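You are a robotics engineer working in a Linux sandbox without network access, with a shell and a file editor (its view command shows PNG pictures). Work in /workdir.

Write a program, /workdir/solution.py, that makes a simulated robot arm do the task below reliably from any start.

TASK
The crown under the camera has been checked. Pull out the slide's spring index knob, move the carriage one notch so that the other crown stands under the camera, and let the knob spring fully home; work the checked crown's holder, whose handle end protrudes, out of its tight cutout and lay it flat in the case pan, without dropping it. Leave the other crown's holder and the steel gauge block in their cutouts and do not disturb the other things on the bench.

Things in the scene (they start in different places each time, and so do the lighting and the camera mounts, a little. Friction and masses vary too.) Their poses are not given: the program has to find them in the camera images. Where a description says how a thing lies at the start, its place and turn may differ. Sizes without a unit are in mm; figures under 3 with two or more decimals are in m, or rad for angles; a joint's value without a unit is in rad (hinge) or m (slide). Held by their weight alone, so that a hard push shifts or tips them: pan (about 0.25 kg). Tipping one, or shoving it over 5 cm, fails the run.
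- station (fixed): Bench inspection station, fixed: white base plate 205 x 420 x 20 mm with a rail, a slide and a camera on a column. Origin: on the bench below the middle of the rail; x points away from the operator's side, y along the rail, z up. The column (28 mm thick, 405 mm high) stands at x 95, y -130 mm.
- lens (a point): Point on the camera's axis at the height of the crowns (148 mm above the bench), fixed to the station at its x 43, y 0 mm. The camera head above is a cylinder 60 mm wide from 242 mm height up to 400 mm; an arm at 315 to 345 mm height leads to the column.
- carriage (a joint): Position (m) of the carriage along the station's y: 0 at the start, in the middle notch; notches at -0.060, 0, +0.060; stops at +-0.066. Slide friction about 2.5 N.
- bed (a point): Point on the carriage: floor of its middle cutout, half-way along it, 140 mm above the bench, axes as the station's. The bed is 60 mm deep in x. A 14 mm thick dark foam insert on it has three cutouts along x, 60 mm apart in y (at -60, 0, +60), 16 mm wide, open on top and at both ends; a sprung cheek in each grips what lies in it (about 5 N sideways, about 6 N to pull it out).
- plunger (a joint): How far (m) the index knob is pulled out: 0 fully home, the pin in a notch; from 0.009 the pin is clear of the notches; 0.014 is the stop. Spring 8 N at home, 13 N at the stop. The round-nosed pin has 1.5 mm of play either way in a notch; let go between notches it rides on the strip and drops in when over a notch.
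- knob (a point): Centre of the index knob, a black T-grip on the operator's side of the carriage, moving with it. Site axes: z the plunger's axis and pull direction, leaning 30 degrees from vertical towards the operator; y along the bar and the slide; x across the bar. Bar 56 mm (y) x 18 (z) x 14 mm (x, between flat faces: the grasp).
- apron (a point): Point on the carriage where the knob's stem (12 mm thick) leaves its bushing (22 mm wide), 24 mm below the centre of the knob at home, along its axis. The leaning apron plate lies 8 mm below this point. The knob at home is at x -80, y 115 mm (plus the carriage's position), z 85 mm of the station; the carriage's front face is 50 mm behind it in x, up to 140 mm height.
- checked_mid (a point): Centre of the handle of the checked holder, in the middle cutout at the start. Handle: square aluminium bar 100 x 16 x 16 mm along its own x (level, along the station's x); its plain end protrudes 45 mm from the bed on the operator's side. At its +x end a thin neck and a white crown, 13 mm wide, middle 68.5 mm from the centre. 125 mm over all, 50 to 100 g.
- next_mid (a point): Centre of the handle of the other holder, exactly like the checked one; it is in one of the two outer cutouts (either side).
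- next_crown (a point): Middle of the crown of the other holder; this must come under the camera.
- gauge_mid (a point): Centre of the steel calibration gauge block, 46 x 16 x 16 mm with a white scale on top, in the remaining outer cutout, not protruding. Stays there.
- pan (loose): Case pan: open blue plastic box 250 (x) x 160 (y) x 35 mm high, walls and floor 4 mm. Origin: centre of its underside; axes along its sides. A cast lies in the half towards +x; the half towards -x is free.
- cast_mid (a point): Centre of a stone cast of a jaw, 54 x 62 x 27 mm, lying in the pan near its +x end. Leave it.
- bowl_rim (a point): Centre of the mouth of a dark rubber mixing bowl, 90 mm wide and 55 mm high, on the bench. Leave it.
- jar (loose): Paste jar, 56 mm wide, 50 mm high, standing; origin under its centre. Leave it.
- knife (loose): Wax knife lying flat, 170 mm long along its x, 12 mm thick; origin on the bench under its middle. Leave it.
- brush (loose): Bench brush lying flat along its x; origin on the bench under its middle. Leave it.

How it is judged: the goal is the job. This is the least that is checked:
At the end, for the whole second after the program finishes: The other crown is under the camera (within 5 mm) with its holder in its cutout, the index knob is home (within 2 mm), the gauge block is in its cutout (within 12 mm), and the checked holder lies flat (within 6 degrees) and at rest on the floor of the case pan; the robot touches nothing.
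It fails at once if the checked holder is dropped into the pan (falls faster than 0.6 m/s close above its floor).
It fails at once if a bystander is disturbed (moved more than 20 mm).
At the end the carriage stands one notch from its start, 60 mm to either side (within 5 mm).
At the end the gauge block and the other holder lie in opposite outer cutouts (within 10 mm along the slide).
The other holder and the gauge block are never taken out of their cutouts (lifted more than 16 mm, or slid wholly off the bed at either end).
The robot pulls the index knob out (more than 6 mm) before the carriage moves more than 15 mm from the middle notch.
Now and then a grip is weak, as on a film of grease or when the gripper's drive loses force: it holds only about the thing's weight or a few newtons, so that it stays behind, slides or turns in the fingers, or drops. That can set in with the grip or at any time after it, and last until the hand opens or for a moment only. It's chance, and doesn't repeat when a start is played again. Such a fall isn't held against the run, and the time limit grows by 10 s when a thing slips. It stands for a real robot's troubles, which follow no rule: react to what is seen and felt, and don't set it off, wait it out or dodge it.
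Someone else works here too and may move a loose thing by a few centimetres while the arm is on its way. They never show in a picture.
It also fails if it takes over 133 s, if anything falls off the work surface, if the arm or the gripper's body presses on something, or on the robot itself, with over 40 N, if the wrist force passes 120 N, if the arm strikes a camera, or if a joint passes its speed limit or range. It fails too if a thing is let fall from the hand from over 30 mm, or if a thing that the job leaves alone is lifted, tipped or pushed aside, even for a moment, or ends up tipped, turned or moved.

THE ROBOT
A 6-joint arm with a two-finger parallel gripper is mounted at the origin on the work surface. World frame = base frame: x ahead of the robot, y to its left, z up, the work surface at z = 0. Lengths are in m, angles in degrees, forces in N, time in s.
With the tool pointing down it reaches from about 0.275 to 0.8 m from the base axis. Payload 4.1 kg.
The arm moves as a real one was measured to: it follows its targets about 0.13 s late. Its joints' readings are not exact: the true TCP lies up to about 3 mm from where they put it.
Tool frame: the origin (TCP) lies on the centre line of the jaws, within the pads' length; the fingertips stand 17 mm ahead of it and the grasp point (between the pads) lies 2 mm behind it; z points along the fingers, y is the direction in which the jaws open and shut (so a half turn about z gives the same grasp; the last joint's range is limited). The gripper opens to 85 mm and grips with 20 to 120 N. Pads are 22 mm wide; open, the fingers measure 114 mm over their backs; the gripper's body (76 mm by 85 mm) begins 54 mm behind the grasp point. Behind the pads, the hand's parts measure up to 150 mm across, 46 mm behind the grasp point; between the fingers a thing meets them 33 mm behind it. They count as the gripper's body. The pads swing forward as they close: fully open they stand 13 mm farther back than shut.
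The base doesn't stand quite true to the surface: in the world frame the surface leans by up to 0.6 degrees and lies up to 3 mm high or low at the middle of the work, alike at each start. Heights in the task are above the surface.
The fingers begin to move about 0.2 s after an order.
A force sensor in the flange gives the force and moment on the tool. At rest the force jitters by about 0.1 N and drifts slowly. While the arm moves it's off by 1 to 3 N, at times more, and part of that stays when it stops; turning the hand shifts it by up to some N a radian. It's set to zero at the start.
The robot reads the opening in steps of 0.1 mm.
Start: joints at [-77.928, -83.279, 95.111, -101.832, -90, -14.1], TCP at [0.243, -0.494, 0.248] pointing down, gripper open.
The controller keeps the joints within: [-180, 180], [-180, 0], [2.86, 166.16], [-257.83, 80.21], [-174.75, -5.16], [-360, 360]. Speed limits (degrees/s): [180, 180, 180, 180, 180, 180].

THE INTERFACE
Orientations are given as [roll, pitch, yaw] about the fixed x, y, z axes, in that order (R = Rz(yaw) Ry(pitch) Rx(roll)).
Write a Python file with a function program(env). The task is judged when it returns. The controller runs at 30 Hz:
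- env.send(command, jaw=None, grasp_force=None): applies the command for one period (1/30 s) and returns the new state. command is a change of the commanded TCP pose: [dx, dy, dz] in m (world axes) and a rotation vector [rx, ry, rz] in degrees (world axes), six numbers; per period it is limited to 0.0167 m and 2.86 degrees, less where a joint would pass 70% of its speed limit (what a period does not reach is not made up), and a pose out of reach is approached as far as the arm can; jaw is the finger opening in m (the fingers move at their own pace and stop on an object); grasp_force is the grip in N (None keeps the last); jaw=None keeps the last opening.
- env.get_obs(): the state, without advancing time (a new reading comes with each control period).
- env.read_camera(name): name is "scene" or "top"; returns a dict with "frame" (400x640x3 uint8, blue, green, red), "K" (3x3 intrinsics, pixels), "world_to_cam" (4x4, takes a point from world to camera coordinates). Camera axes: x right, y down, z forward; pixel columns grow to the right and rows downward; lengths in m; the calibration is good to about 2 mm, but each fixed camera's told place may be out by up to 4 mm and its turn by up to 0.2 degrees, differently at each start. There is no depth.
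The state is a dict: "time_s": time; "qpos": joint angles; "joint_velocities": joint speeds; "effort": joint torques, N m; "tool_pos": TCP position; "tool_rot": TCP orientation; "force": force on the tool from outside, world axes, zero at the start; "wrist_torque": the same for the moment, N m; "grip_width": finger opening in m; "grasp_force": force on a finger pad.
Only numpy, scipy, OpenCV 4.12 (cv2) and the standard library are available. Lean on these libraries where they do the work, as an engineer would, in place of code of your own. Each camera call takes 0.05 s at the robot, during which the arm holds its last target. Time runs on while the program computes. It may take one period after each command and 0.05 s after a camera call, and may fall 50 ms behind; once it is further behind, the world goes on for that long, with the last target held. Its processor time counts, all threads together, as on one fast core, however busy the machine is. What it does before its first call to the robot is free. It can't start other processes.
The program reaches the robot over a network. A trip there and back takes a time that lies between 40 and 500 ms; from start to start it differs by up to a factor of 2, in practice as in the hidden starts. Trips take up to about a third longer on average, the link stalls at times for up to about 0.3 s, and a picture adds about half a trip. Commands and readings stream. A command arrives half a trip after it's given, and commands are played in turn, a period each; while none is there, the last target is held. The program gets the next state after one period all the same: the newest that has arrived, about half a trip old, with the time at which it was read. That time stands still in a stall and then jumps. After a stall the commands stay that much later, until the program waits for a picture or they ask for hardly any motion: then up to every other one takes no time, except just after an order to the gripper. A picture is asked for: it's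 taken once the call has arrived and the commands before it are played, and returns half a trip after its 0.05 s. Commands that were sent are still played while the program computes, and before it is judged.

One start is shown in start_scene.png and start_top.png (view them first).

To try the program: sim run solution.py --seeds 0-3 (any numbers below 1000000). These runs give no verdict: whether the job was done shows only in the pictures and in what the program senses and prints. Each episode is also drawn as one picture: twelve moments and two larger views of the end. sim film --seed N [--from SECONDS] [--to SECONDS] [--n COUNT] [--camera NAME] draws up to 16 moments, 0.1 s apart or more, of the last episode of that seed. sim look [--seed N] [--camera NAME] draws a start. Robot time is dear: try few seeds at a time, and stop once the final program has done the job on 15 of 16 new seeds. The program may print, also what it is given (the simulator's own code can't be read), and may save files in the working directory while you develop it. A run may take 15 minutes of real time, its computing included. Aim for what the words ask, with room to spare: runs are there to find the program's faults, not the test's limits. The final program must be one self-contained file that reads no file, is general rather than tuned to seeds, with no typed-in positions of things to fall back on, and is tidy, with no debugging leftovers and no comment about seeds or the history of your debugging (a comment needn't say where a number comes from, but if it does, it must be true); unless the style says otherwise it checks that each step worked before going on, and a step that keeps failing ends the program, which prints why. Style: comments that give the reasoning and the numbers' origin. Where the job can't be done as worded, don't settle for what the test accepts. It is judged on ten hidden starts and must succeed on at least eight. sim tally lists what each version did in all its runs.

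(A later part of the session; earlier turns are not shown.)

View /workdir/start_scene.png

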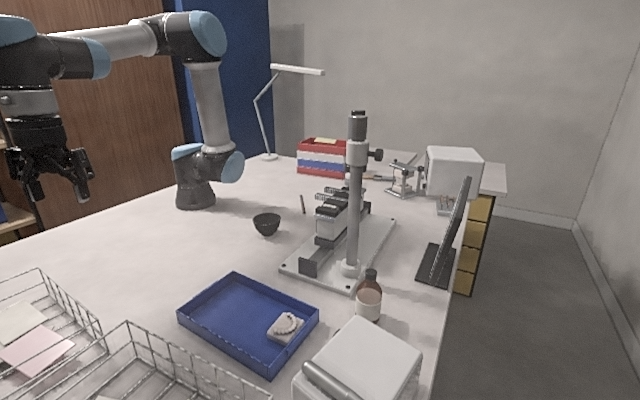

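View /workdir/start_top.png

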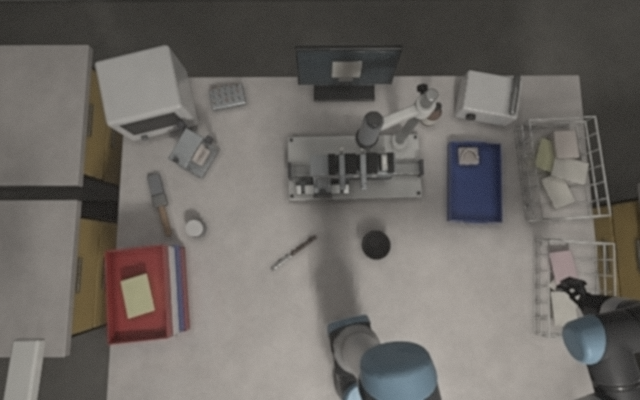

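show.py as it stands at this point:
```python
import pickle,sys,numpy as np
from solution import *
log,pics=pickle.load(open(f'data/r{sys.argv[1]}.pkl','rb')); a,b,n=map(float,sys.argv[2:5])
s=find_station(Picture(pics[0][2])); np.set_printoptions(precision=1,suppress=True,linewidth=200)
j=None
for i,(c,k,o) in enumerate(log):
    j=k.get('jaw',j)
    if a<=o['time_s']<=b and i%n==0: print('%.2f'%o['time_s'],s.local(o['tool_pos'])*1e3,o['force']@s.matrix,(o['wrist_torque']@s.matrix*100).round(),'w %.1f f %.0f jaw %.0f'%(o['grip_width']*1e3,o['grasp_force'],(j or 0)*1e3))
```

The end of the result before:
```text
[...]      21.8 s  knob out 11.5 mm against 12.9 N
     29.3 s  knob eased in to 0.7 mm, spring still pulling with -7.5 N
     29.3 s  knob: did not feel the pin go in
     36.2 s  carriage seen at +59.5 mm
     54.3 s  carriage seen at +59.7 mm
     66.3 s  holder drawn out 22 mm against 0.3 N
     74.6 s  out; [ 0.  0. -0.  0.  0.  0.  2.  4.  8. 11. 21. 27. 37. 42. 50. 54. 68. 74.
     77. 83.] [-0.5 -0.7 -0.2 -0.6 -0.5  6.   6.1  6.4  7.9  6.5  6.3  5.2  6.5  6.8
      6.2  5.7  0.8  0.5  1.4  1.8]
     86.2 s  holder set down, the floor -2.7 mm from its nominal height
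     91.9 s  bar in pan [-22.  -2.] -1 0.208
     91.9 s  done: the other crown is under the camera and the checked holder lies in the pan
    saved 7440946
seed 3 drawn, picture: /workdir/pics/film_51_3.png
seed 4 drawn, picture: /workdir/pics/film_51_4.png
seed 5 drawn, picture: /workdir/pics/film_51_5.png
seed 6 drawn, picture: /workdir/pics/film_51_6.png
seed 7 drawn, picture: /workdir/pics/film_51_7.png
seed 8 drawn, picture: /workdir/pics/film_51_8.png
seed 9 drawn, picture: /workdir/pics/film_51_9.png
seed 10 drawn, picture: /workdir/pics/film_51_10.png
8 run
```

```bash
cd /workdir; echo 4; python3 show.py 4 10.5 26 6; echo 9;  python3 show.py 9 9 27 9
```

```bash
cd /workdir; echo 6; python3 show.py 6 46 58 5; echo 7;  python3 show.py 7 41 51 5; echo 10; python3 show.py 10 63 68 4
```

```text
4
10.62 [-93.3 123.  108.1] [-0.8  2.2 -1.5] [ 7. 86.  4.] w 0.0 f 0 jaw 44
10.79 [-93.6 123.  108.7] [-0.7  1.9 -2.3] [ 5. 86.  3.] w 0.0 f 0 jaw 44
10.98 [-93.6 123.  108.7] [-0.7  2.  -2. ] [ 5. 86.  2.] w 24.6 f 0 jaw 44
11.22 [-93.6 123.  108.7] [-0.6  1.9 -1.5] [ 5. 85.  4.] w 44.0 f 0 jaw 44
11.40 [-93.6 123.  108.7] [-0.7  2.2 -2. ] [ 5. 86.  4.] w 44.0 f 0 jaw 44
11.60 [-93.6 123.  108.7] [-0.8  2.  -1.8] [ 4. 86.  3.] w 44.0 f 0 jaw 44
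11.76 [-92.4 123.1 106.7] [-0.5  2.6 -1.6] [ 6. 84.  3.] w 44.0 f 0 jaw 44
11.99 [-87.3 123.   97.8] [-0.1  1.5 -0.8] [ 4. 84.  2.] w 44.0 f 0 jaw 44
12.70 [-81.1 123.   87.1] [-0.7  2.2 -0.4] [ 8. 84.  4.] w 44.0 f 0 jaw 44
12.88 [-81.1 123.   87.1] [-0.4  2.5 -0.8] [ 7. 84.  4.] w 44.0 f 0 jaw 27
13.10 [-81.1 123.   87.1] [-0.5  2.4 -1. ] [ 6. 83.  3.] w 44.0 f 0 jaw 25
13.30 [-81.1 123.   87.1] [-0.5  2.3 -0.6] [ 6. 84.  3.] w 40.4 f 0 jaw 23
13.44 [-81.1 123.   87. ] [-0.3  2.3 -0.6] [ 7. 84.  3.] w 27.1 f 0 jaw 21
13.68 [-81.1 123.   87.1] [-0.5  2.6 -0.7] [ 6. 85.  3.] w 24.7 f 0 jaw 19
13.90 [-81.1 123.   87.1] [-0.5  2.5 -0.7] [ 7. 84.  3.] w 22.6 f 0 jaw 17
14.07 [-81.1 123.   87.1] [-0.2  2.1 -0.8] [ 7. 84.  4.] w 21.0 f 0 jaw 15
14.30 [-81.1 123.   87.1] [-0.4  2.4 -0.9] [ 6. 84.  3.] w 18.6 f 0 jaw 13
14.47 [-81.1 123.   87.1] [-0.3  2.4 -0.5] [ 7. 84.  4.] w 16.9 f 0 jaw 0
14.68 [-80.8 123.   87.4] [ 8.6  3.6 -2.8] [ 26. -83.  21.] w 14.8 f 3 jaw 0
14.89 [-80.5 123.   87.6] [10.1  2.8 -2.7] [  23. -120.   35.] w 13.3 f 32 jaw 0
15.11 [-80.5 123.   87.7] [ 8.9  2.4 -2.3] [ 17. -96.  32.] w 13.2 f 45 jaw 0
15.28 [-80.5 123.   87.7] [ 5.6  2.  -1.5] [  8. -22.  25.] w 13.2 f 46 jaw 0
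15.98 [-80.4 123.   87.8] [ 3.4  1.9 -1.9] [ 2. 27. 21.] w 13.2 f 46 jaw 0
16.22 [-80.4 123.   87.7] [ 3.2  1.9 -2.2] [ 3. 28. 21.] w 13.2 f 46 jaw 0
16.42 [-80.5 123.   87.9] [ 7.9  2.8 -5.9] [ 23. -34.  34.] w 13.2 f 45 jaw 0
16.61 [-81.6 123.   89.7] [ 9.7  3.2 -7.5] [ 37. -39.  41.] w 13.2 f 45 jaw 0
16.81 [-83.6 123.   93.2] [ 9.7  3.  -8.2] [ 30. -49.  38.] w 13.2 f 45 jaw 0
17.49 [-86.1 123.   97.5] [11.5  3.4 -9.5] [ 28. -73.  38.] w 13.2 f 44 jaw 0
17.68 [-86.1 123.   97.5] [11.4  3.4 -9.1] [ 29. -74.  39.] w 13.2 f 44 jaw 0
17.86 [-86.1 123.   97.5] [11.2  3.1 -9.1] [ 29. -74.  39.] w 13.2 f 44 jaw 0
18.54 [-86.2 123.   97.7] [11.6  3.4 -9.2] [ 27. -76.  38.] w 13.2 f 44 jaw 0
18.76 [-86.2 123.   97.7] [11.7  3.2 -9.2] [ 27. -75.  38.] w 13.2 f 44 jaw 0
18.94 [-86.2 123.   97.7] [11.6  2.6 -9.1] [ 29. -73.  38.] w 13.2 f 44 jaw 0
19.16 [-86.2 123.3  97.6] [11.6 -0.6 -9.2] [-57. -69.  -9.] w 13.2 f 44 jaw 0
19.35 [-86.1 124.8  97.6] [11.3 -0.5 -9.2] [-55. -69.  -9.] w 13.2 f 44 jaw 0
19.56 [-86.2 125.7  97.6] [11.6 -0.5 -9.2] [-51. -69.  -8.] w 13.2 f 44 jaw 0
19.74 [-86.1 126.6  97.6] [11.  -0.8 -9.5] [-55. -66.  -8.] w 13.2 f 44 jaw 0
19.96 [-86.2 128.   97.6] [10.6 -0.2 -9.2] [-52. -66.  -8.] w 13.2 f 44 jaw 0
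20.15 [-86.1 129.2  97.6] [11.  -0.8 -9.4] [-60. -66. -12.] w 13.2 f 44 jaw 0
20.37 [-86.2 134.   97.6] [11.1 -1.6 -9.5] [-63. -57. -14.] w 13.2 f 44 jaw 0
20.56 [-86.2 141.7  97.5] [11.  -2.1 -9.5] [-66. -53. -15.] w 13.2 f 44 jaw 0
20.74 [-86.2 150.9  97.5] [ 9.7 -2.  -9.6] [-65. -48. -14.] w 13.2 f 44 jaw 0
20.95 [-86.2 162.   97.5] [ 9.3 -1.2 -9.8] [-61. -43. -12.] w 13.2 f 44 jaw 0
21.16 [-86.2 172.   97.4] [ 9.7 -1.3 -8.8] [-56. -42. -11.] w 13.2 f 44 jaw 0
21.29 [-86.2 177.   97.4] [ 9.5 -1.4 -8.8] [-54. -39.  -8.] w 13.2 f 44 jaw 0
21.98 [-86.2 182.5  97.5] [ 9.7 -0.4 -8.5] [-51. -43.  -8.] w 13.2 f 44 jaw 0
22.23 [-86.1 182.5  97.3] [10.3  0.1 -8.8] [-49. -42.  -7.] w 13.2 f 44 jaw 0
22.38 [-85.6 182.5  96.4] [10.1 -0.2 -8.5] [-50. -44.  -7.] w 13.2 f 44 jaw 0
22.62 [-84.6 182.5  94.8] [ 9.1 -0.1 -8.5] [-47. -36.  -5.] w 13.2 f 44 jaw 0
22.82 [-84.  182.5  93.7] [ 8.9 -0.1 -8.3] [-46. -30.  -5.] w 13.2 f 45 jaw 0
23.01 [-83.3 182.6  92.5] [ 8.5 -0.1 -7.9] [-45. -25.  -5.] w 13.2 f 45 jaw 0
23.20 [-82.6 182.6  91.2] [ 7.8 -0.3 -7. ] [-45. -19.  -4.] w 13.2 f 45 jaw 0
23.43 [-81.7 182.6  89.8] [ 7.2 -0.5 -6.5] [-44. -16.  -5.] w 13.2 f 45 jaw 0
23.61 [-81.4 182.6  89.1] [ 7.1 -0.5 -7.1] [-46. -10.  -6.] w 13.2 f 45 jaw 0
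24.31 [-80.8 182.8  88.3] [-1.9 -0.9  0.2] [-58.  98. -15.] w 13.2 f 46 jaw 0
24.54 [-80.8 182.8  88.3] [-2.1 -0.9  0.4] [-59.  98. -14.] w 13.2 f 46 jaw 44
24.68 [-80.8 182.8  88.3] [-1.7 -0.9  0.2] [-58.  98. -15.] w 13.2 f 46 jaw 44
24.94 [-80.9 183.   88.3] [-1.2  1.7 -1.3] [ 4. 87.  3.] w 25.2 f 0 jaw 44
25.13 [-80.9 183.   88.3] [-0.9  1.9 -1. ] [ 5. 87.  3.] w 44.0 f 0 jaw 44
25.36 [-80.9 183.   88.3] [-1.5  1.7 -1.1] [ 5. 87.  3.] w 44.0 f 0 jaw 44
25.52 [-81.1 183.   88.5] [-0.8  1.2 -2.4] [ 3. 86.  3.] w 44.0 f 0 jaw 44
25.75 [-88.5 183.  101.1] [-1.1  0.9 -2.6] [ 3. 82.  1.] w 44.0 f 0 jaw 44
25.94 [-103.9  183.   128.2] [ 0.8  0.9 -2. ] [ 6. 84.  3.] w 44.0 f 0 jaw 44
9
9.10 [-94.1 123.  109.4] [-1.5 -0.3  0.2] [ 2. 81.  2.] w 0.0 f 0 jaw 0
9.42 [-93.7 123.  109. ] [-13.2   0.6  11. ] [ 25. 216.  15.] w 0.0 f 8 jaw 0
9.66 [-93.6 123.  108.9] [-21.8   0.6  18.5] [ 37. 318.  22.] w 0.0 f 13 jaw 44
10.03 [-94.2 123.  109.6] [-0.7 -0.8 -0.4] [ 0. 81.  2.] w 0.0 f 0 jaw 44
10.32 [-95.3 123.  111.6] [-1.  -0.6  0.3] [ 0. 81.  2.] w 0.0 f 0 jaw 44
10.57 [-95.3 123.  111.6] [-1.1 -0.5 -0.2] [ 2. 81.  1.] w 25.8 f 0 jaw 44
10.93 [-95.3 123.  111.6] [-0.8 -0.6  0.2] [ 1. 81.  2.] w 44.0 f 0 jaw 44
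11.19 [-95.3 123.  111.6] [-1.1 -0.7  0. ] [ 2. 80.  2.] w 44.0 f 0 jaw 44
11.49 [-93.2 123.  108.2] [-1.8 -1.1  1.3] [ 1. 79.  3.] w 44.0 f 0 jaw 44
12.58 [-82.9 123.   90. ] [-1.1 -1.1  0.6] [ 3. 81.  1.] w 44.0 f 0 jaw 44
12.90 [-82.8 123.   90. ] [-1.3 -0.8  0.9] [ 2. 79.  2.] w 44.0 f 0 jaw 26
13.16 [-82.9 123.   90. ] [-1.3 -0.9  0.8] [ 2. 79.  1.] w 44.0 f 0 jaw 23
13.45 [-82.9 123.   90. ] [-1.1 -1.   0.7] [ 3. 80.  1.] w 26.6 f 0 jaw 20
13.78 [-83.3 123.   89.6] [-11.9  -1.3   2.5] [ -5. 299.   4.] w 23.5 f 4 jaw 17
14.10 [-84.1 123.1  88.8] [-26.6  -1.6   6.2] [-20. 595.  -3.] w 20.6 f 10 jaw 14
14.38 [-84.9 123.1  88.1] [-42.2  -2.5  11.3] [-28. 890. -10.] w 18.1 f 15 jaw 0
14.68 [-85.8 123.1  87.2] [-48.3  -2.8  12.3] [ -34. 1018.  -16.] w 15.2 f 18 jaw 0
15.01 [-86.5 123.1  86.7] [-50.1  -1.4  18.2] [-22. 976.  -5.] w 13.3 f 44 jaw 0
15.96 [-87.  123.1  86.5] [-25.6  -0.3  15. ] [ 10. 490.  18.] w 13.3 f 44 jaw 0
16.32 [-87.  123.1  86.4] [-25.9  -0.7  15.1] [ 10. 488.  18.] w 13.3 f 44 jaw 0
16.61 [-87.1 123.1  86.4] [-17.3  -0.4  10.6] [ 11. 345.  21.] w 13.3 f 44 jaw 0
16.91 [-87.5 123.1  86.8] [ 4.1 -1.8 -7.3] [-8. 82. 15.] w 13.2 f 44 jaw 0
17.92 [-92.8 123.   96. ] [ 6.9 -2.2 -8.7] [-33.  42.   2.] w 13.2 f 44 jaw 0
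18.20 [-92.8 123.   96. ] [ 7.5 -2.3 -9.1] [-32.  43.   2.] w 13.2 f 44 jaw 0
19.16 [-92.9 123.   96.3] [ 7.3 -2.2 -9.2] [-34.  43.   2.] w 13.2 f 44 jaw 0
19.49 [-92.9 123.   96.3] [ 7.6 -2.2 -9.1] [-34.  42.   2.] w 13.2 f 44 jaw 0
19.80 [-92.9 123.   96.3] [ 7.4 -2.  -8.7] [-32.  43.   4.] w 13.2 f 44 jaw 0
20.09 [-92.9 121.8  96.3] [ 7.2  2.4 -9.4] [62. 31. 56.] w 13.2 f 44 jaw 0
20.38 [-92.9 120.3  96.3] [ 7.4  2.5 -9.2] [59. 30. 57.] w 13.2 f 44 jaw 0
20.68 [-92.9 119.5  96.3] [ 8.3  2.6 -9. ] [59. 31. 55.] w 13.2 f 44 jaw 0
20.95 [-92.9 117.9  96.3] [ 7.9  1.6 -8.8] [59. 31. 54.] w 13.2 f 44 jaw 0
21.30 [-92.9 116.9  96.3] [ 7.6  2.8 -9.4] [68. 29. 60.] w 13.2 f 44 jaw 0
21.57 [-92.9 110.7  96.2] [ 7.2  2.4 -9.9] [70. 33. 60.] w 13.2 f 44 jaw 0
21.89 [-92.9  95.9  96.3] [ 8.8  3.1 -8.6] [70. 28. 60.] w 13.2 f 44 jaw 0
22.18 [-92.9  80.5  96.3] [ 7.8  2.6 -8.3] [66. 21. 60.] w 13.2 f 44 jaw 0
23.16 [-92.8  63.4  96.3] [ 8.1  1.9 -9.2] [61.  7. 56.] w 13.2 f 44 jaw 0
23.47 [-92.8  63.4  96.3] [ 8.1  2.2 -8.7] [60.  9. 56.] w 13.2 f 44 jaw 0
23.77 [-91.9  63.4  94.7] [ 7.9  1.9 -8.7] [60. 17. 56.] w 13.2 f 44 jaw 0
24.07 [-91.2  63.4  93.4] [ 7.   1.5 -7.7] [60. 20. 56.] w 13.2 f 44 jaw 0
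24.35 [-90.4  63.4  92. ] [ 7.2  1.5 -7.8] [60. 25. 55.] w 13.2 f 44 jaw 0
24.68 [-89.6  63.4  90.6] [ 6.3  1.8 -6.4] [61. 31. 55.] w 13.2 f 44 jaw 0
24.98 [-88.8  63.4  89.3] [ 5.5  2.2 -6.4] [60. 35. 56.] w 13.2 f 44 jaw 0
25.96 [-87.3  63.4  86.8] [ 5.   1.6 -6.1] [60. 44. 54.] w 13.2 f 44 jaw 0
26.26 [-87.3  63.4  86.8] [ 5.3  1.8 -5.9] [60. 44. 55.] w 13.2 f 44 jaw 44
26.54 [-87.3  63.4  86.8] [ 4.9  1.7 -6.1] [59. 44. 55.] w 13.2 f 44 jaw 44
26.77 [-87.3  63.2  86.9] [-1.8  0.1  0.7] [ 6. 77.  5.] w 16.7 f 0 jaw 44
```

```text
6
46.82 [-48.7 -58.3 160.5] [-5.1  3.   4.1] [115.  49.   3.] w 14.8 f 41 jaw 0
46.90 [-48.7 -58.3 160.5] [-4.8  3.7  3.5] [114.  50.   3.] w 14.8 f 41 jaw 0
47.15 [-48.7 -58.3 160.5] [-5.3  3.3  3.2] [115.  51.   2.] w 14.8 f 41 jaw 0
47.35 [-48.7 -58.3 160.5] [-5.   3.5  3.2] [112.  47.   2.] w 14.8 f 41 jaw 0
47.50 [-48.7 -58.2 160.5] [-4.1  1.8  2.1] [83. 24.  1.] w 14.8 f 41 jaw 0
47.60 [-48.8 -58.2 160.5] [ 1.8  1.9 -1.5] [  80. -133.    3.] w 14.8 f 40 jaw 0
47.86 [-53.4 -58.2 160.7] [ 4.   2.5 -1. ] [  74. -181.    1.] w 14.8 f 40 jaw 0
47.93 [-55.9 -58.2 160.7] [ 3.8  1.6 -0.8] [  69. -180.    4.] w 14.8 f 40 jaw 0
48.13 [-63.3 -58.2 160.7] [2.6 3.1 0.8] [  69. -173.   -1.] w 14.8 f 40 jaw 0
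48.35 [-69.1 -58.2 160.8] [ 2.5  2.8 -0.9] [  67. -171.    0.] w 14.8 f 40 jaw 0
48.50 [-69.9 -58.2 160.7] [ 2.8  3.1 -0.3] [  71. -178.   -1.] w 14.8 f 40 jaw 0
48.66 [-71.7 -58.3 160.7] [ 2.8  2.3 -1. ] [  67. -171.    0.] w 14.8 f 40 jaw 26
48.85 [-72.1 -58.3 160.7] [ 2.7  2.5 -1.1] [  66. -173.    0.] w 14.8 f 40 jaw 26
48.97 [-72.1 -58.3 160.7] [ 2.9  2.1 -0.8] [  67. -175.    2.] w 14.8 f 40 jaw 26
49.11 [-72.1 -58.3 160.7] [ 2.8  2.2 -0.9] [  67. -176.    2.] w 14.8 f 40 jaw 26
49.36 [-72.6 -58.4 160.5] [-4.   0.3 -0.3] [  1.  13. -10.] w 23.1 f 0 jaw 26
49.45 [-72.7 -58.4 160.4] [-3.9 -0.1 -0.5] [  1.  10. -11.] w 26.0 f 0 jaw 26
49.69 [-72.7 -58.5 160.4] [-4.4 -0.3 -0.5] [  0.  11. -11.] w 26.0 f 0 jaw 26
49.82 [-72.7 -58.5 160.4] [-4.2 -0.4 -0.7] [  0.  11. -11.] w 26.0 f 0 jaw 26
50.02 [-72.5 -58.4 160.4] [-4.4 -0.3 -0.3] [  1.  15. -11.] w 26.0 f 0 jaw 26
50.98 [-48.7 -58.5 160.4] [-3.7 -0.6  0.4] [ -2.  12. -10.] w 26.0 f 0 jaw 26
51.17 [-48.7 -58.5 160.4] [-4.  -0.5  0. ] [ -3.  12. -11.] w 26.0 f 0 jaw 25
51.36 [-48.7 -58.5 160.4] [-3.8 -0.4  0.2] [ -2.  12. -10.] w 26.0 f 0 jaw 24
51.48 [-48.7 -58.5 160.4] [-3.8 -0.5  0.4] [ -2.  12. -10.] w 26.0 f 0 jaw 22
51.69 [-48.7 -58.5 160.4] [-4.  -0.8  0.1] [ -2.  12. -10.] w 26.0 f 0 jaw 20
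51.85 [-48.7 -58.5 160.4] [-3.6 -0.8  0.1] [ -2.  13. -10.] w 25.8 f 0 jaw 19
52.02 [-48.7 -58.5 160.4] [-4.3 -0.3  0.2] [ -2.  12. -11.] w 24.1 f 0 jaw 17
52.08 [-48.7 -58.5 160.4] [-3.9 -0.3  0.5] [ -0.  13. -10.] w 23.7 f 0 jaw 15
52.30 [-48.7 -58.5 160.4] [-4.  -0.4  0. ] [ -1.  12. -10.] w 21.6 f 0 jaw 0
52.52 [-48.7 -58.5 160.4] [-4.2 -1.1 -0. ] [-1. 11. -9.] w 19.4 f 0 jaw 0
52.67 [-48.7 -58.5 160.4] [-4.  -0.7 -0. ] [ -1.  11. -11.] w 18.6 f 0 jaw 0
52.86 [-48.7 -58.4 160.4] [-4.8  1.3  0.4] [48. 19. -9.] w 17.2 f 1 jaw 0
52.99 [-48.7 -58.1 160.4] [-4.6  4.7  0.3] [122.  15.  -7.] w 15.8 f 5 jaw 0
53.18 [-48.7 -58.  160.5] [-5.5  4.2  1.5] [113.  37.  -2.] w 14.8 f 40 jaw 0
54.18 [-48.7 -57.9 160.4] [-4.3  2.2  0.4] [59. 14. -6.] w 16.0 f 4 jaw 0
54.32 [-48.7 -57.9 160.4] [-4.2  2.3  0.6] [60. 15. -6.] w 16.0 f 4 jaw 0
54.46 [-48.7 -57.9 160.4] [-4.4  2.   0.5] [61. 15. -8.] w 16.0 f 4 jaw 0
54.65 [-48.7 -57.9 160.4] [-4.1  2.   0.4] [60. 14. -8.] w 16.0 f 4 jaw 0
54.80 [-48.7 -57.9 160.4] [-4.1  1.5  0.2] [56. 15. -6.] w 16.0 f 4 jaw 0
54.95 [-48.8 -57.9 160.4] [-4.2  1.   0.2] [42.  3. -6.] w 16.0 f 4 jaw 0
55.15 [-51.1 -57.9 160.4] [-4.   0.3  0.4] [31. -1. -4.] w 15.8 f 4 jaw 0
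55.35 [-56.8 -58.  160.4] [-4.   0.2  0.2] [29. -0. -3.] w 15.8 f 4 jaw 0
55.51 [-63.3 -58.  160.4] [-3.8  1.  -0.6] [28.  3. -4.] w 15.8 f 4 jaw 0
55.62 [-67.6 -58.  160.4] [-3.1  0.1 -0.4] [28. -4. -4.] w 15.8 f 4 jaw 0
55.85 [-79.5 -58.  160.4] [-1.9  1.2  0.6] [24. -1. -2.] w 15.8 f 4 jaw 0
55.99 [-88.1 -58.  160.4] [-2.7  2.1  0.5] [21.  1. -5.] w 15.8 f 4 jaw 0
56.11 [-95.3 -58.  160.4] [-3.6 -0.4  0.5] [17.  2. -6.] w 15.8 f 4 jaw 0
56.27 [-104.9  -58.   160.5] [-3.2 -0.3  1.6] [ 14.   3. -10.] w 15.7 f 4 jaw 0
56.50 [-117.7  -58.1  160.4] [-3.6  0.2  0.9] [  1.  11. -11.] w 0.0 f 0 jaw 30
56.66 [-124.7  -58.1  160.4] [-3.7 -0.1  0.4] [-2. 14. -9.] w 0.0 f 0 jaw 30
56.83 [-130.5  -58.1  160.4] [-3.8 -0.7  0. ] [-2. 12. -9.] w 0.0 f 0 jaw 30
57.01 [-133.8  -58.1  160.4] [-2.9 -1.2 -0.6] [-1. 10. -7.] w 0.0 f 0 jaw 30
57.17 [-134.6  -58.1  160.4] [-3.7 -0.6 -0.1] [-2. 10. -9.] w 0.0 f 0 jaw 30
57.27 [-134.7  -58.1  160.4] [-3.6 -0.5 -0. ] [ 1. 10. -9.] w 5.9 f 0 jaw 30
57.44 [-134.7  -58.1  160.4] [-3.8 -0.1 -0.5] [ 1.  9. -9.] w 29.7 f 0 jaw 30
57.67 [-134.7  -58.1  160.4] [-3.6 -0.5 -0.6] [ 1.  9. -9.] w 30.0 f 0 jaw 30
57.83 [-134.7  -58.1  160.4] [-3.6 -0.2 -0.3] [ 1.  9. -9.] w 30.0 f 0 jaw 30
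7
41.23 [-47.7 -58.2 159.8] [-2.9  4.1  2.3] [90. 24. 14.] w 14.8 f 41 jaw 0
41.38 [-47.7 -58.2 159.8] [-2.8  3.8  2.4] [91. 24. 15.] w 14.8 f 41 jaw 0
41.56 [-47.7 -58.1 159.8] [-3.   3.4  2.6] [88. 24. 15.] w 14.8 f 41 jaw 0
41.71 [-47.7 -58.1 159.8] [-1.3  3.   1. ] [ 69. -12.  13.] w 14.8 f 40 jaw 0
41.89 [-48.6 -58.1 159.9] [ 5.9  1.8 -1.7] [  58. -191.   13.] w 14.8 f 40 jaw 0
42.05 [-52.4 -58.1 160. ] [ 6.3  3.1 -1.1] [  61. -198.   12.] w 14.8 f 40 jaw 0
42.21 [-57.9 -58.1 160.1] [ 6.1  2.6 -0.9] [  60. -195.   12.] w 14.8 f 40 jaw 0
42.39 [-64.7 -58.1 160.1] [ 5.6  3.1 -0.7] [  58. -191.   13.] w 14.8 f 40 jaw 0
42.55 [-69.  -58.1 160.1] [ 5.4  2.6 -0.2] [  56. -189.   12.] w 14.8 f 40 jaw 0
42.69 [-70.8 -58.1 160.1] [ 6.1  2.4 -1. ] [  53. -188.   11.] w 14.8 f 40 jaw 26
42.81 [-71.1 -58.1 160.1] [ 5.6  2.7 -0.9] [  54. -190.   13.] w 14.8 f 40 jaw 26
43.02 [-71.1 -58.1 160.1] [ 5.1  2.5 -0.6] [  54. -194.   13.] w 14.8 f 40 jaw 26
43.19 [-71.1 -58.1 160.1] [ 5.9  2.3 -0.7] [  55. -195.   12.] w 14.8 f 40 jaw 26
43.36 [-71.7 -58.3 159.7] [-1.7  0.8 -0.3] [1. 4. 2.] w 26.0 f 0 jaw 26
43.36 [-71.7 -58.3 159.7] [-1.7  0.8 -0.3] [1. 4. 2.] w 26.0 f 0 jaw 26
43.70 [-71.7 -58.3 159.7] [-1.4  0.7 -0.2] [2. 3. 2.] w 26.0 f 0 jaw 26
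43.89 [-71.6 -58.2 159.7] [-2.   0.2  0. ] [1. 8. 2.] w 26.0 f 0 jaw 26
44.73 [-47.7 -58.3 159.7] [-2.7  0.8 -0.2] [2. 5. 2.] w 26.0 f 0 jaw 26
44.86 [-47.7 -58.3 159.7] [-2.3  0.9 -0. ] [2. 6. 4.] w 26.0 f 0 jaw 26
45.01 [-47.7 -58.3 159.7] [-2.3  0.8 -0.3] [2. 5. 3.] w 26.0 f 0 jaw 24
45.20 [-47.7 -58.3 159.7] [-2.4  1.1  0.1] [2. 6. 3.] w 26.0 f 0 jaw 23
45.37 [-47.7 -58.3 159.7] [-2.6  0.7 -0.2] [2. 5. 3.] w 26.0 f 0 jaw 21
45.55 [-47.7 -58.3 159.7] [-2.2  0.8 -0.1] [2. 5. 3.] w 24.9 f 0 jaw 19
45.72 [-47.7 -58.3 159.7] [-2.3  1.1 -0.2] [3. 5. 3.] w 23.2 f 0 jaw 18
45.88 [-47.7 -58.3 159.7] [-2.3  1.  -0.2] [2. 5. 3.] w 21.9 f 0 jaw 16
46.02 [-47.7 -58.3 159.7] [-2.5  0.9  0.1] [2. 5. 3.] w 20.4 f 0 jaw 14
46.18 [-47.7 -58.3 159.7] [-2.4  1.5 -0.1] [3. 5. 4.] w 18.8 f 0 jaw 0
46.34 [-47.7 -58.3 159.7] [-2.1  0.6  0.1] [2. 5. 3.] w 17.3 f 0 jaw 0
46.55 [-47.7 -57.9 159.7] [-2.8  4.   1.2] [101.  27.  12.] w 15.5 f 18 jaw 0
46.73 [-47.7 -57.9 159.8] [-3.   3.9  1.9] [99. 34. 13.] w 14.8 f 39 jaw 0
46.88 [-47.7 -57.9 159.7] [-2.6  3.8 -0.3] [88.  8.  9.] w 15.8 f 5 jaw 0
47.02 [-47.7 -57.9 159.7] [-2.4  2.8 -0.9] [61.  8.  8.] w 16.0 f 4 jaw 0
47.76 [-47.7 -57.8 159.7] [-2.3  1.7 -0.8] [30.  2.  8.] w 16.0 f 3 jaw 0
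47.91 [-47.7 -57.8 159.7] [-2.   1.8 -0.6] [32.  4.  8.] w 16.0 f 4 jaw 0
48.10 [-47.8 -57.8 159.7] [-1.6  2.1 -0.5] [31. -3.  9.] w 16.0 f 4 jaw 0
48.24 [-48.4 -57.8 159.7] [-1.8  1.8 -0.5] [23. -5.  7.] w 16.0 f 4 jaw 0
48.45 [-52.2 -57.8 159.7] [-1.1  1.9 -0.7] [22. -7.  7.] w 16.0 f 4 jaw 0
48.61 [-57.4 -57.8 159.7] [-0.8  1.3  0.3] [23. -8.  7.] w 16.0 f 4 jaw 0
48.77 [-64.4 -57.8 159.8] [-1.2  1.4  0.7] [21. -8.  6.] w 16.0 f 4 jaw 0
48.94 [-72.3 -57.9 159.8] [-0.6  0.5 -0.9] [19. -9.  6.] w 16.0 f 4 jaw 0
49.12 [-82.5 -57.9 159.8] [-1.6  0.8 -0.5] [18. -5.  8.] w 16.0 f 4 jaw 0
49.24 [-90.2 -57.9 159.8] [-1.3  2.4  0.2] [17. -7.  6.] w 15.8 f 4 jaw 0
49.42 [-101.   -57.9  159.8] [-0.6  1.   0.8] [12. -6.  3.] w 15.8 f 4 jaw 0
49.62 [-112.4  -57.9  159.8] [-2.7  2.1 -0.1] [4. 5. 3.] w 0.9 f 0 jaw 0
49.78 [-120.6  -57.9  159.8] [-0.9  0.8 -0.3] [3. 4. 2.] w 0.0 f 0 jaw 30
49.92 [-126.3  -57.9  159.8] [-1.3  0.7 -0. ] [-0.  5.  2.] w 0.0 f 0 jaw 30
50.11 [-131.   -57.9  159.8] [-1.8  0.1 -0.1] [2. 6. 2.] w 0.0 f 0 jaw 30
50.24 [-131.8  -57.9  159.8] [-1.2  0.4 -0. ] [1. 2. 1.] w 2.4 f 0 jaw 30
50.38 [-131.9  -57.9  159.8] [-1.   0.8  0.5] [1. 3. 1.] w 22.1 f 0 jaw 30
50.59 [-131.9  -57.9  159.8] [-1.4  0.3  0.3] [2. 2. 2.] w 30.0 f 0 jaw 30
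50.77 [-131.9  -57.9  159.7] [-1.2  0.3  0.4] [1. 2. 1.] w 30.0 f 0 jaw 30
50.93 [-132.   -57.9  160.3] [-1.1  0.1 -0.4] [2. 4. 1.] w 30.0 f 0 jaw 30
10
63.02 [-50.3  60.  158.9] [1.2 0.4 1.2] [55.  8.  8.] w 20.4 f 1 jaw 0
63.22 [-50.3  60.2 158.9] [0.5 2.7 2.3] [129.  13.  10.] w 18.5 f 2 jaw 0
63.38 [-50.3  60.6 159. ] [0.2 6.6 2.8] [233.  18.  14.] w 16.9 f 4 jaw 0
63.50 [-50.3  60.9 159. ] [0.5 8.6 3.4] [268.  25.  22.] w 15.7 f 11 jaw 0
63.61 [-50.3  60.9 159.1] [-0.4  7.5  4.7] [249.  45.  27.] w 15.1 f 32 jaw 0
63.77 [-50.3  61.  159.1] [-0.1  7.4  3.6] [231.  29.  31.] w 14.8 f 41 jaw 0
64.69 [-50.3  61.2 159. ] [0.5 2.2 0. ] [108.   1.   9.] w 16.1 f 3 jaw 0
64.81 [-50.3  61.2 159. ] [0.4 2.7 0.2] [109.   0.   8.] w 16.1 f 3 jaw 0
64.92 [-50.3  61.2 159. ] [0.6 2.5 0.4] [109.   2.   9.] w 16.1 f 3 jaw 0
65.07 [-50.3  61.2 159. ] [0.3 2.4 0.3] [109.   1.   9.] w 16.1 f 3 jaw 0
65.18 [-50.3  61.2 159. ] [0.2 2.7 0.3] [109.   1.   8.] w 16.1 f 3 jaw 0
65.28 [-50.3  61.3 159. ] [0.3 2.3 0.2] [102.   1.   9.] w 16.1 f 2 jaw 0
65.38 [-50.3  61.3 159. ] [0.3 1.2 0.5] [78.  4.  9.] w 16.1 f 3 jaw 0
65.60 [-51.8  61.3 159. ] [ 0.4  0.3 -0.3] [58. -5. 11.] w 16.1 f 3 jaw 0
65.73 [-54.4  61.3 158.9] [ 1.5 -0.4  0. ] [51. -6. 11.] w 16.1 f 3 jaw 0
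65.88 [-58.5  61.3 159. ] [1.2 0.2 0.2] [47. -7. 10.] w 16.1 f 3 jaw 0
66.01 [-63.   61.3 159. ] [ 0.9 -1.1 -0.2] [42. -4. 12.] w 16.1 f 3 jaw 0
66.08 [-65.5  61.3 159. ] [ 0.9 -0.7  0. ] [41. -2. 12.] w 16.1 f 3 jaw 0
66.17 [-68.9  61.3 159. ] [ 0.3 -0.2  0.3] [37. -2.  8.] w 16.0 f 3 jaw 0
66.42 [-73.6  61.3 159. ] [ 0.6 -0.8 -0.7] [37. -3.  8.] w 16.0 f 3 jaw 26
66.55 [-74.2  61.3 159. ] [ 0.7 -0.3 -0.3] [37. -4.  7.] w 16.0 f 3 jaw 26
66.70 [-74.3  61.3 159. ] [ 1.  -0.5 -0.3] [39. -3. 10.] w 16.0 f 3 jaw 26
66.75 [-74.3  61.3 159. ] [ 1.2 -0.  -0. ] [38. -3.  8.] w 16.0 f 3 jaw 26
66.94 [-74.3  61.3 159. ] [ 1.2 -0.3 -0.2] [39. -3.  9.] w 16.0 f 3 jaw 26
67.10 [-74.3  61.3 159. ] [ 1.4 -0.5 -0.1] [39. -4. 10.] w 16.0 f 3 jaw 26
67.18 [-74.3  61.2 159. ] [ 1.1 -1.5 -0.2] [3. 1. 6.] w 24.3 f 0 jaw 26
67.27 [-74.3  61.1 159. ] [ 1.  -1.3  0. ] [4. 2. 7.] w 26.0 f 0 jaw 26
67.48 [-74.3  61.1 159. ] [ 1.1 -1.3  0. ] [4. 1. 7.] w 26.0 f 0 jaw 26
67.62 [-74.3  61.1 159. ] [ 0.7 -1.4 -0.1] [4. 2. 6.] w 26.0 f 0 jaw 26
67.74 [-74.3  61.1 159. ] [ 0.9 -1.1 -0.2] [4. 2. 6.] w 26.0 f 0 jaw 26
67.86 [-73.   61.2 159. ] [ 0.1 -2.   0.5] [5. 3. 6.] w 26.0 f 0 jaw 26
```

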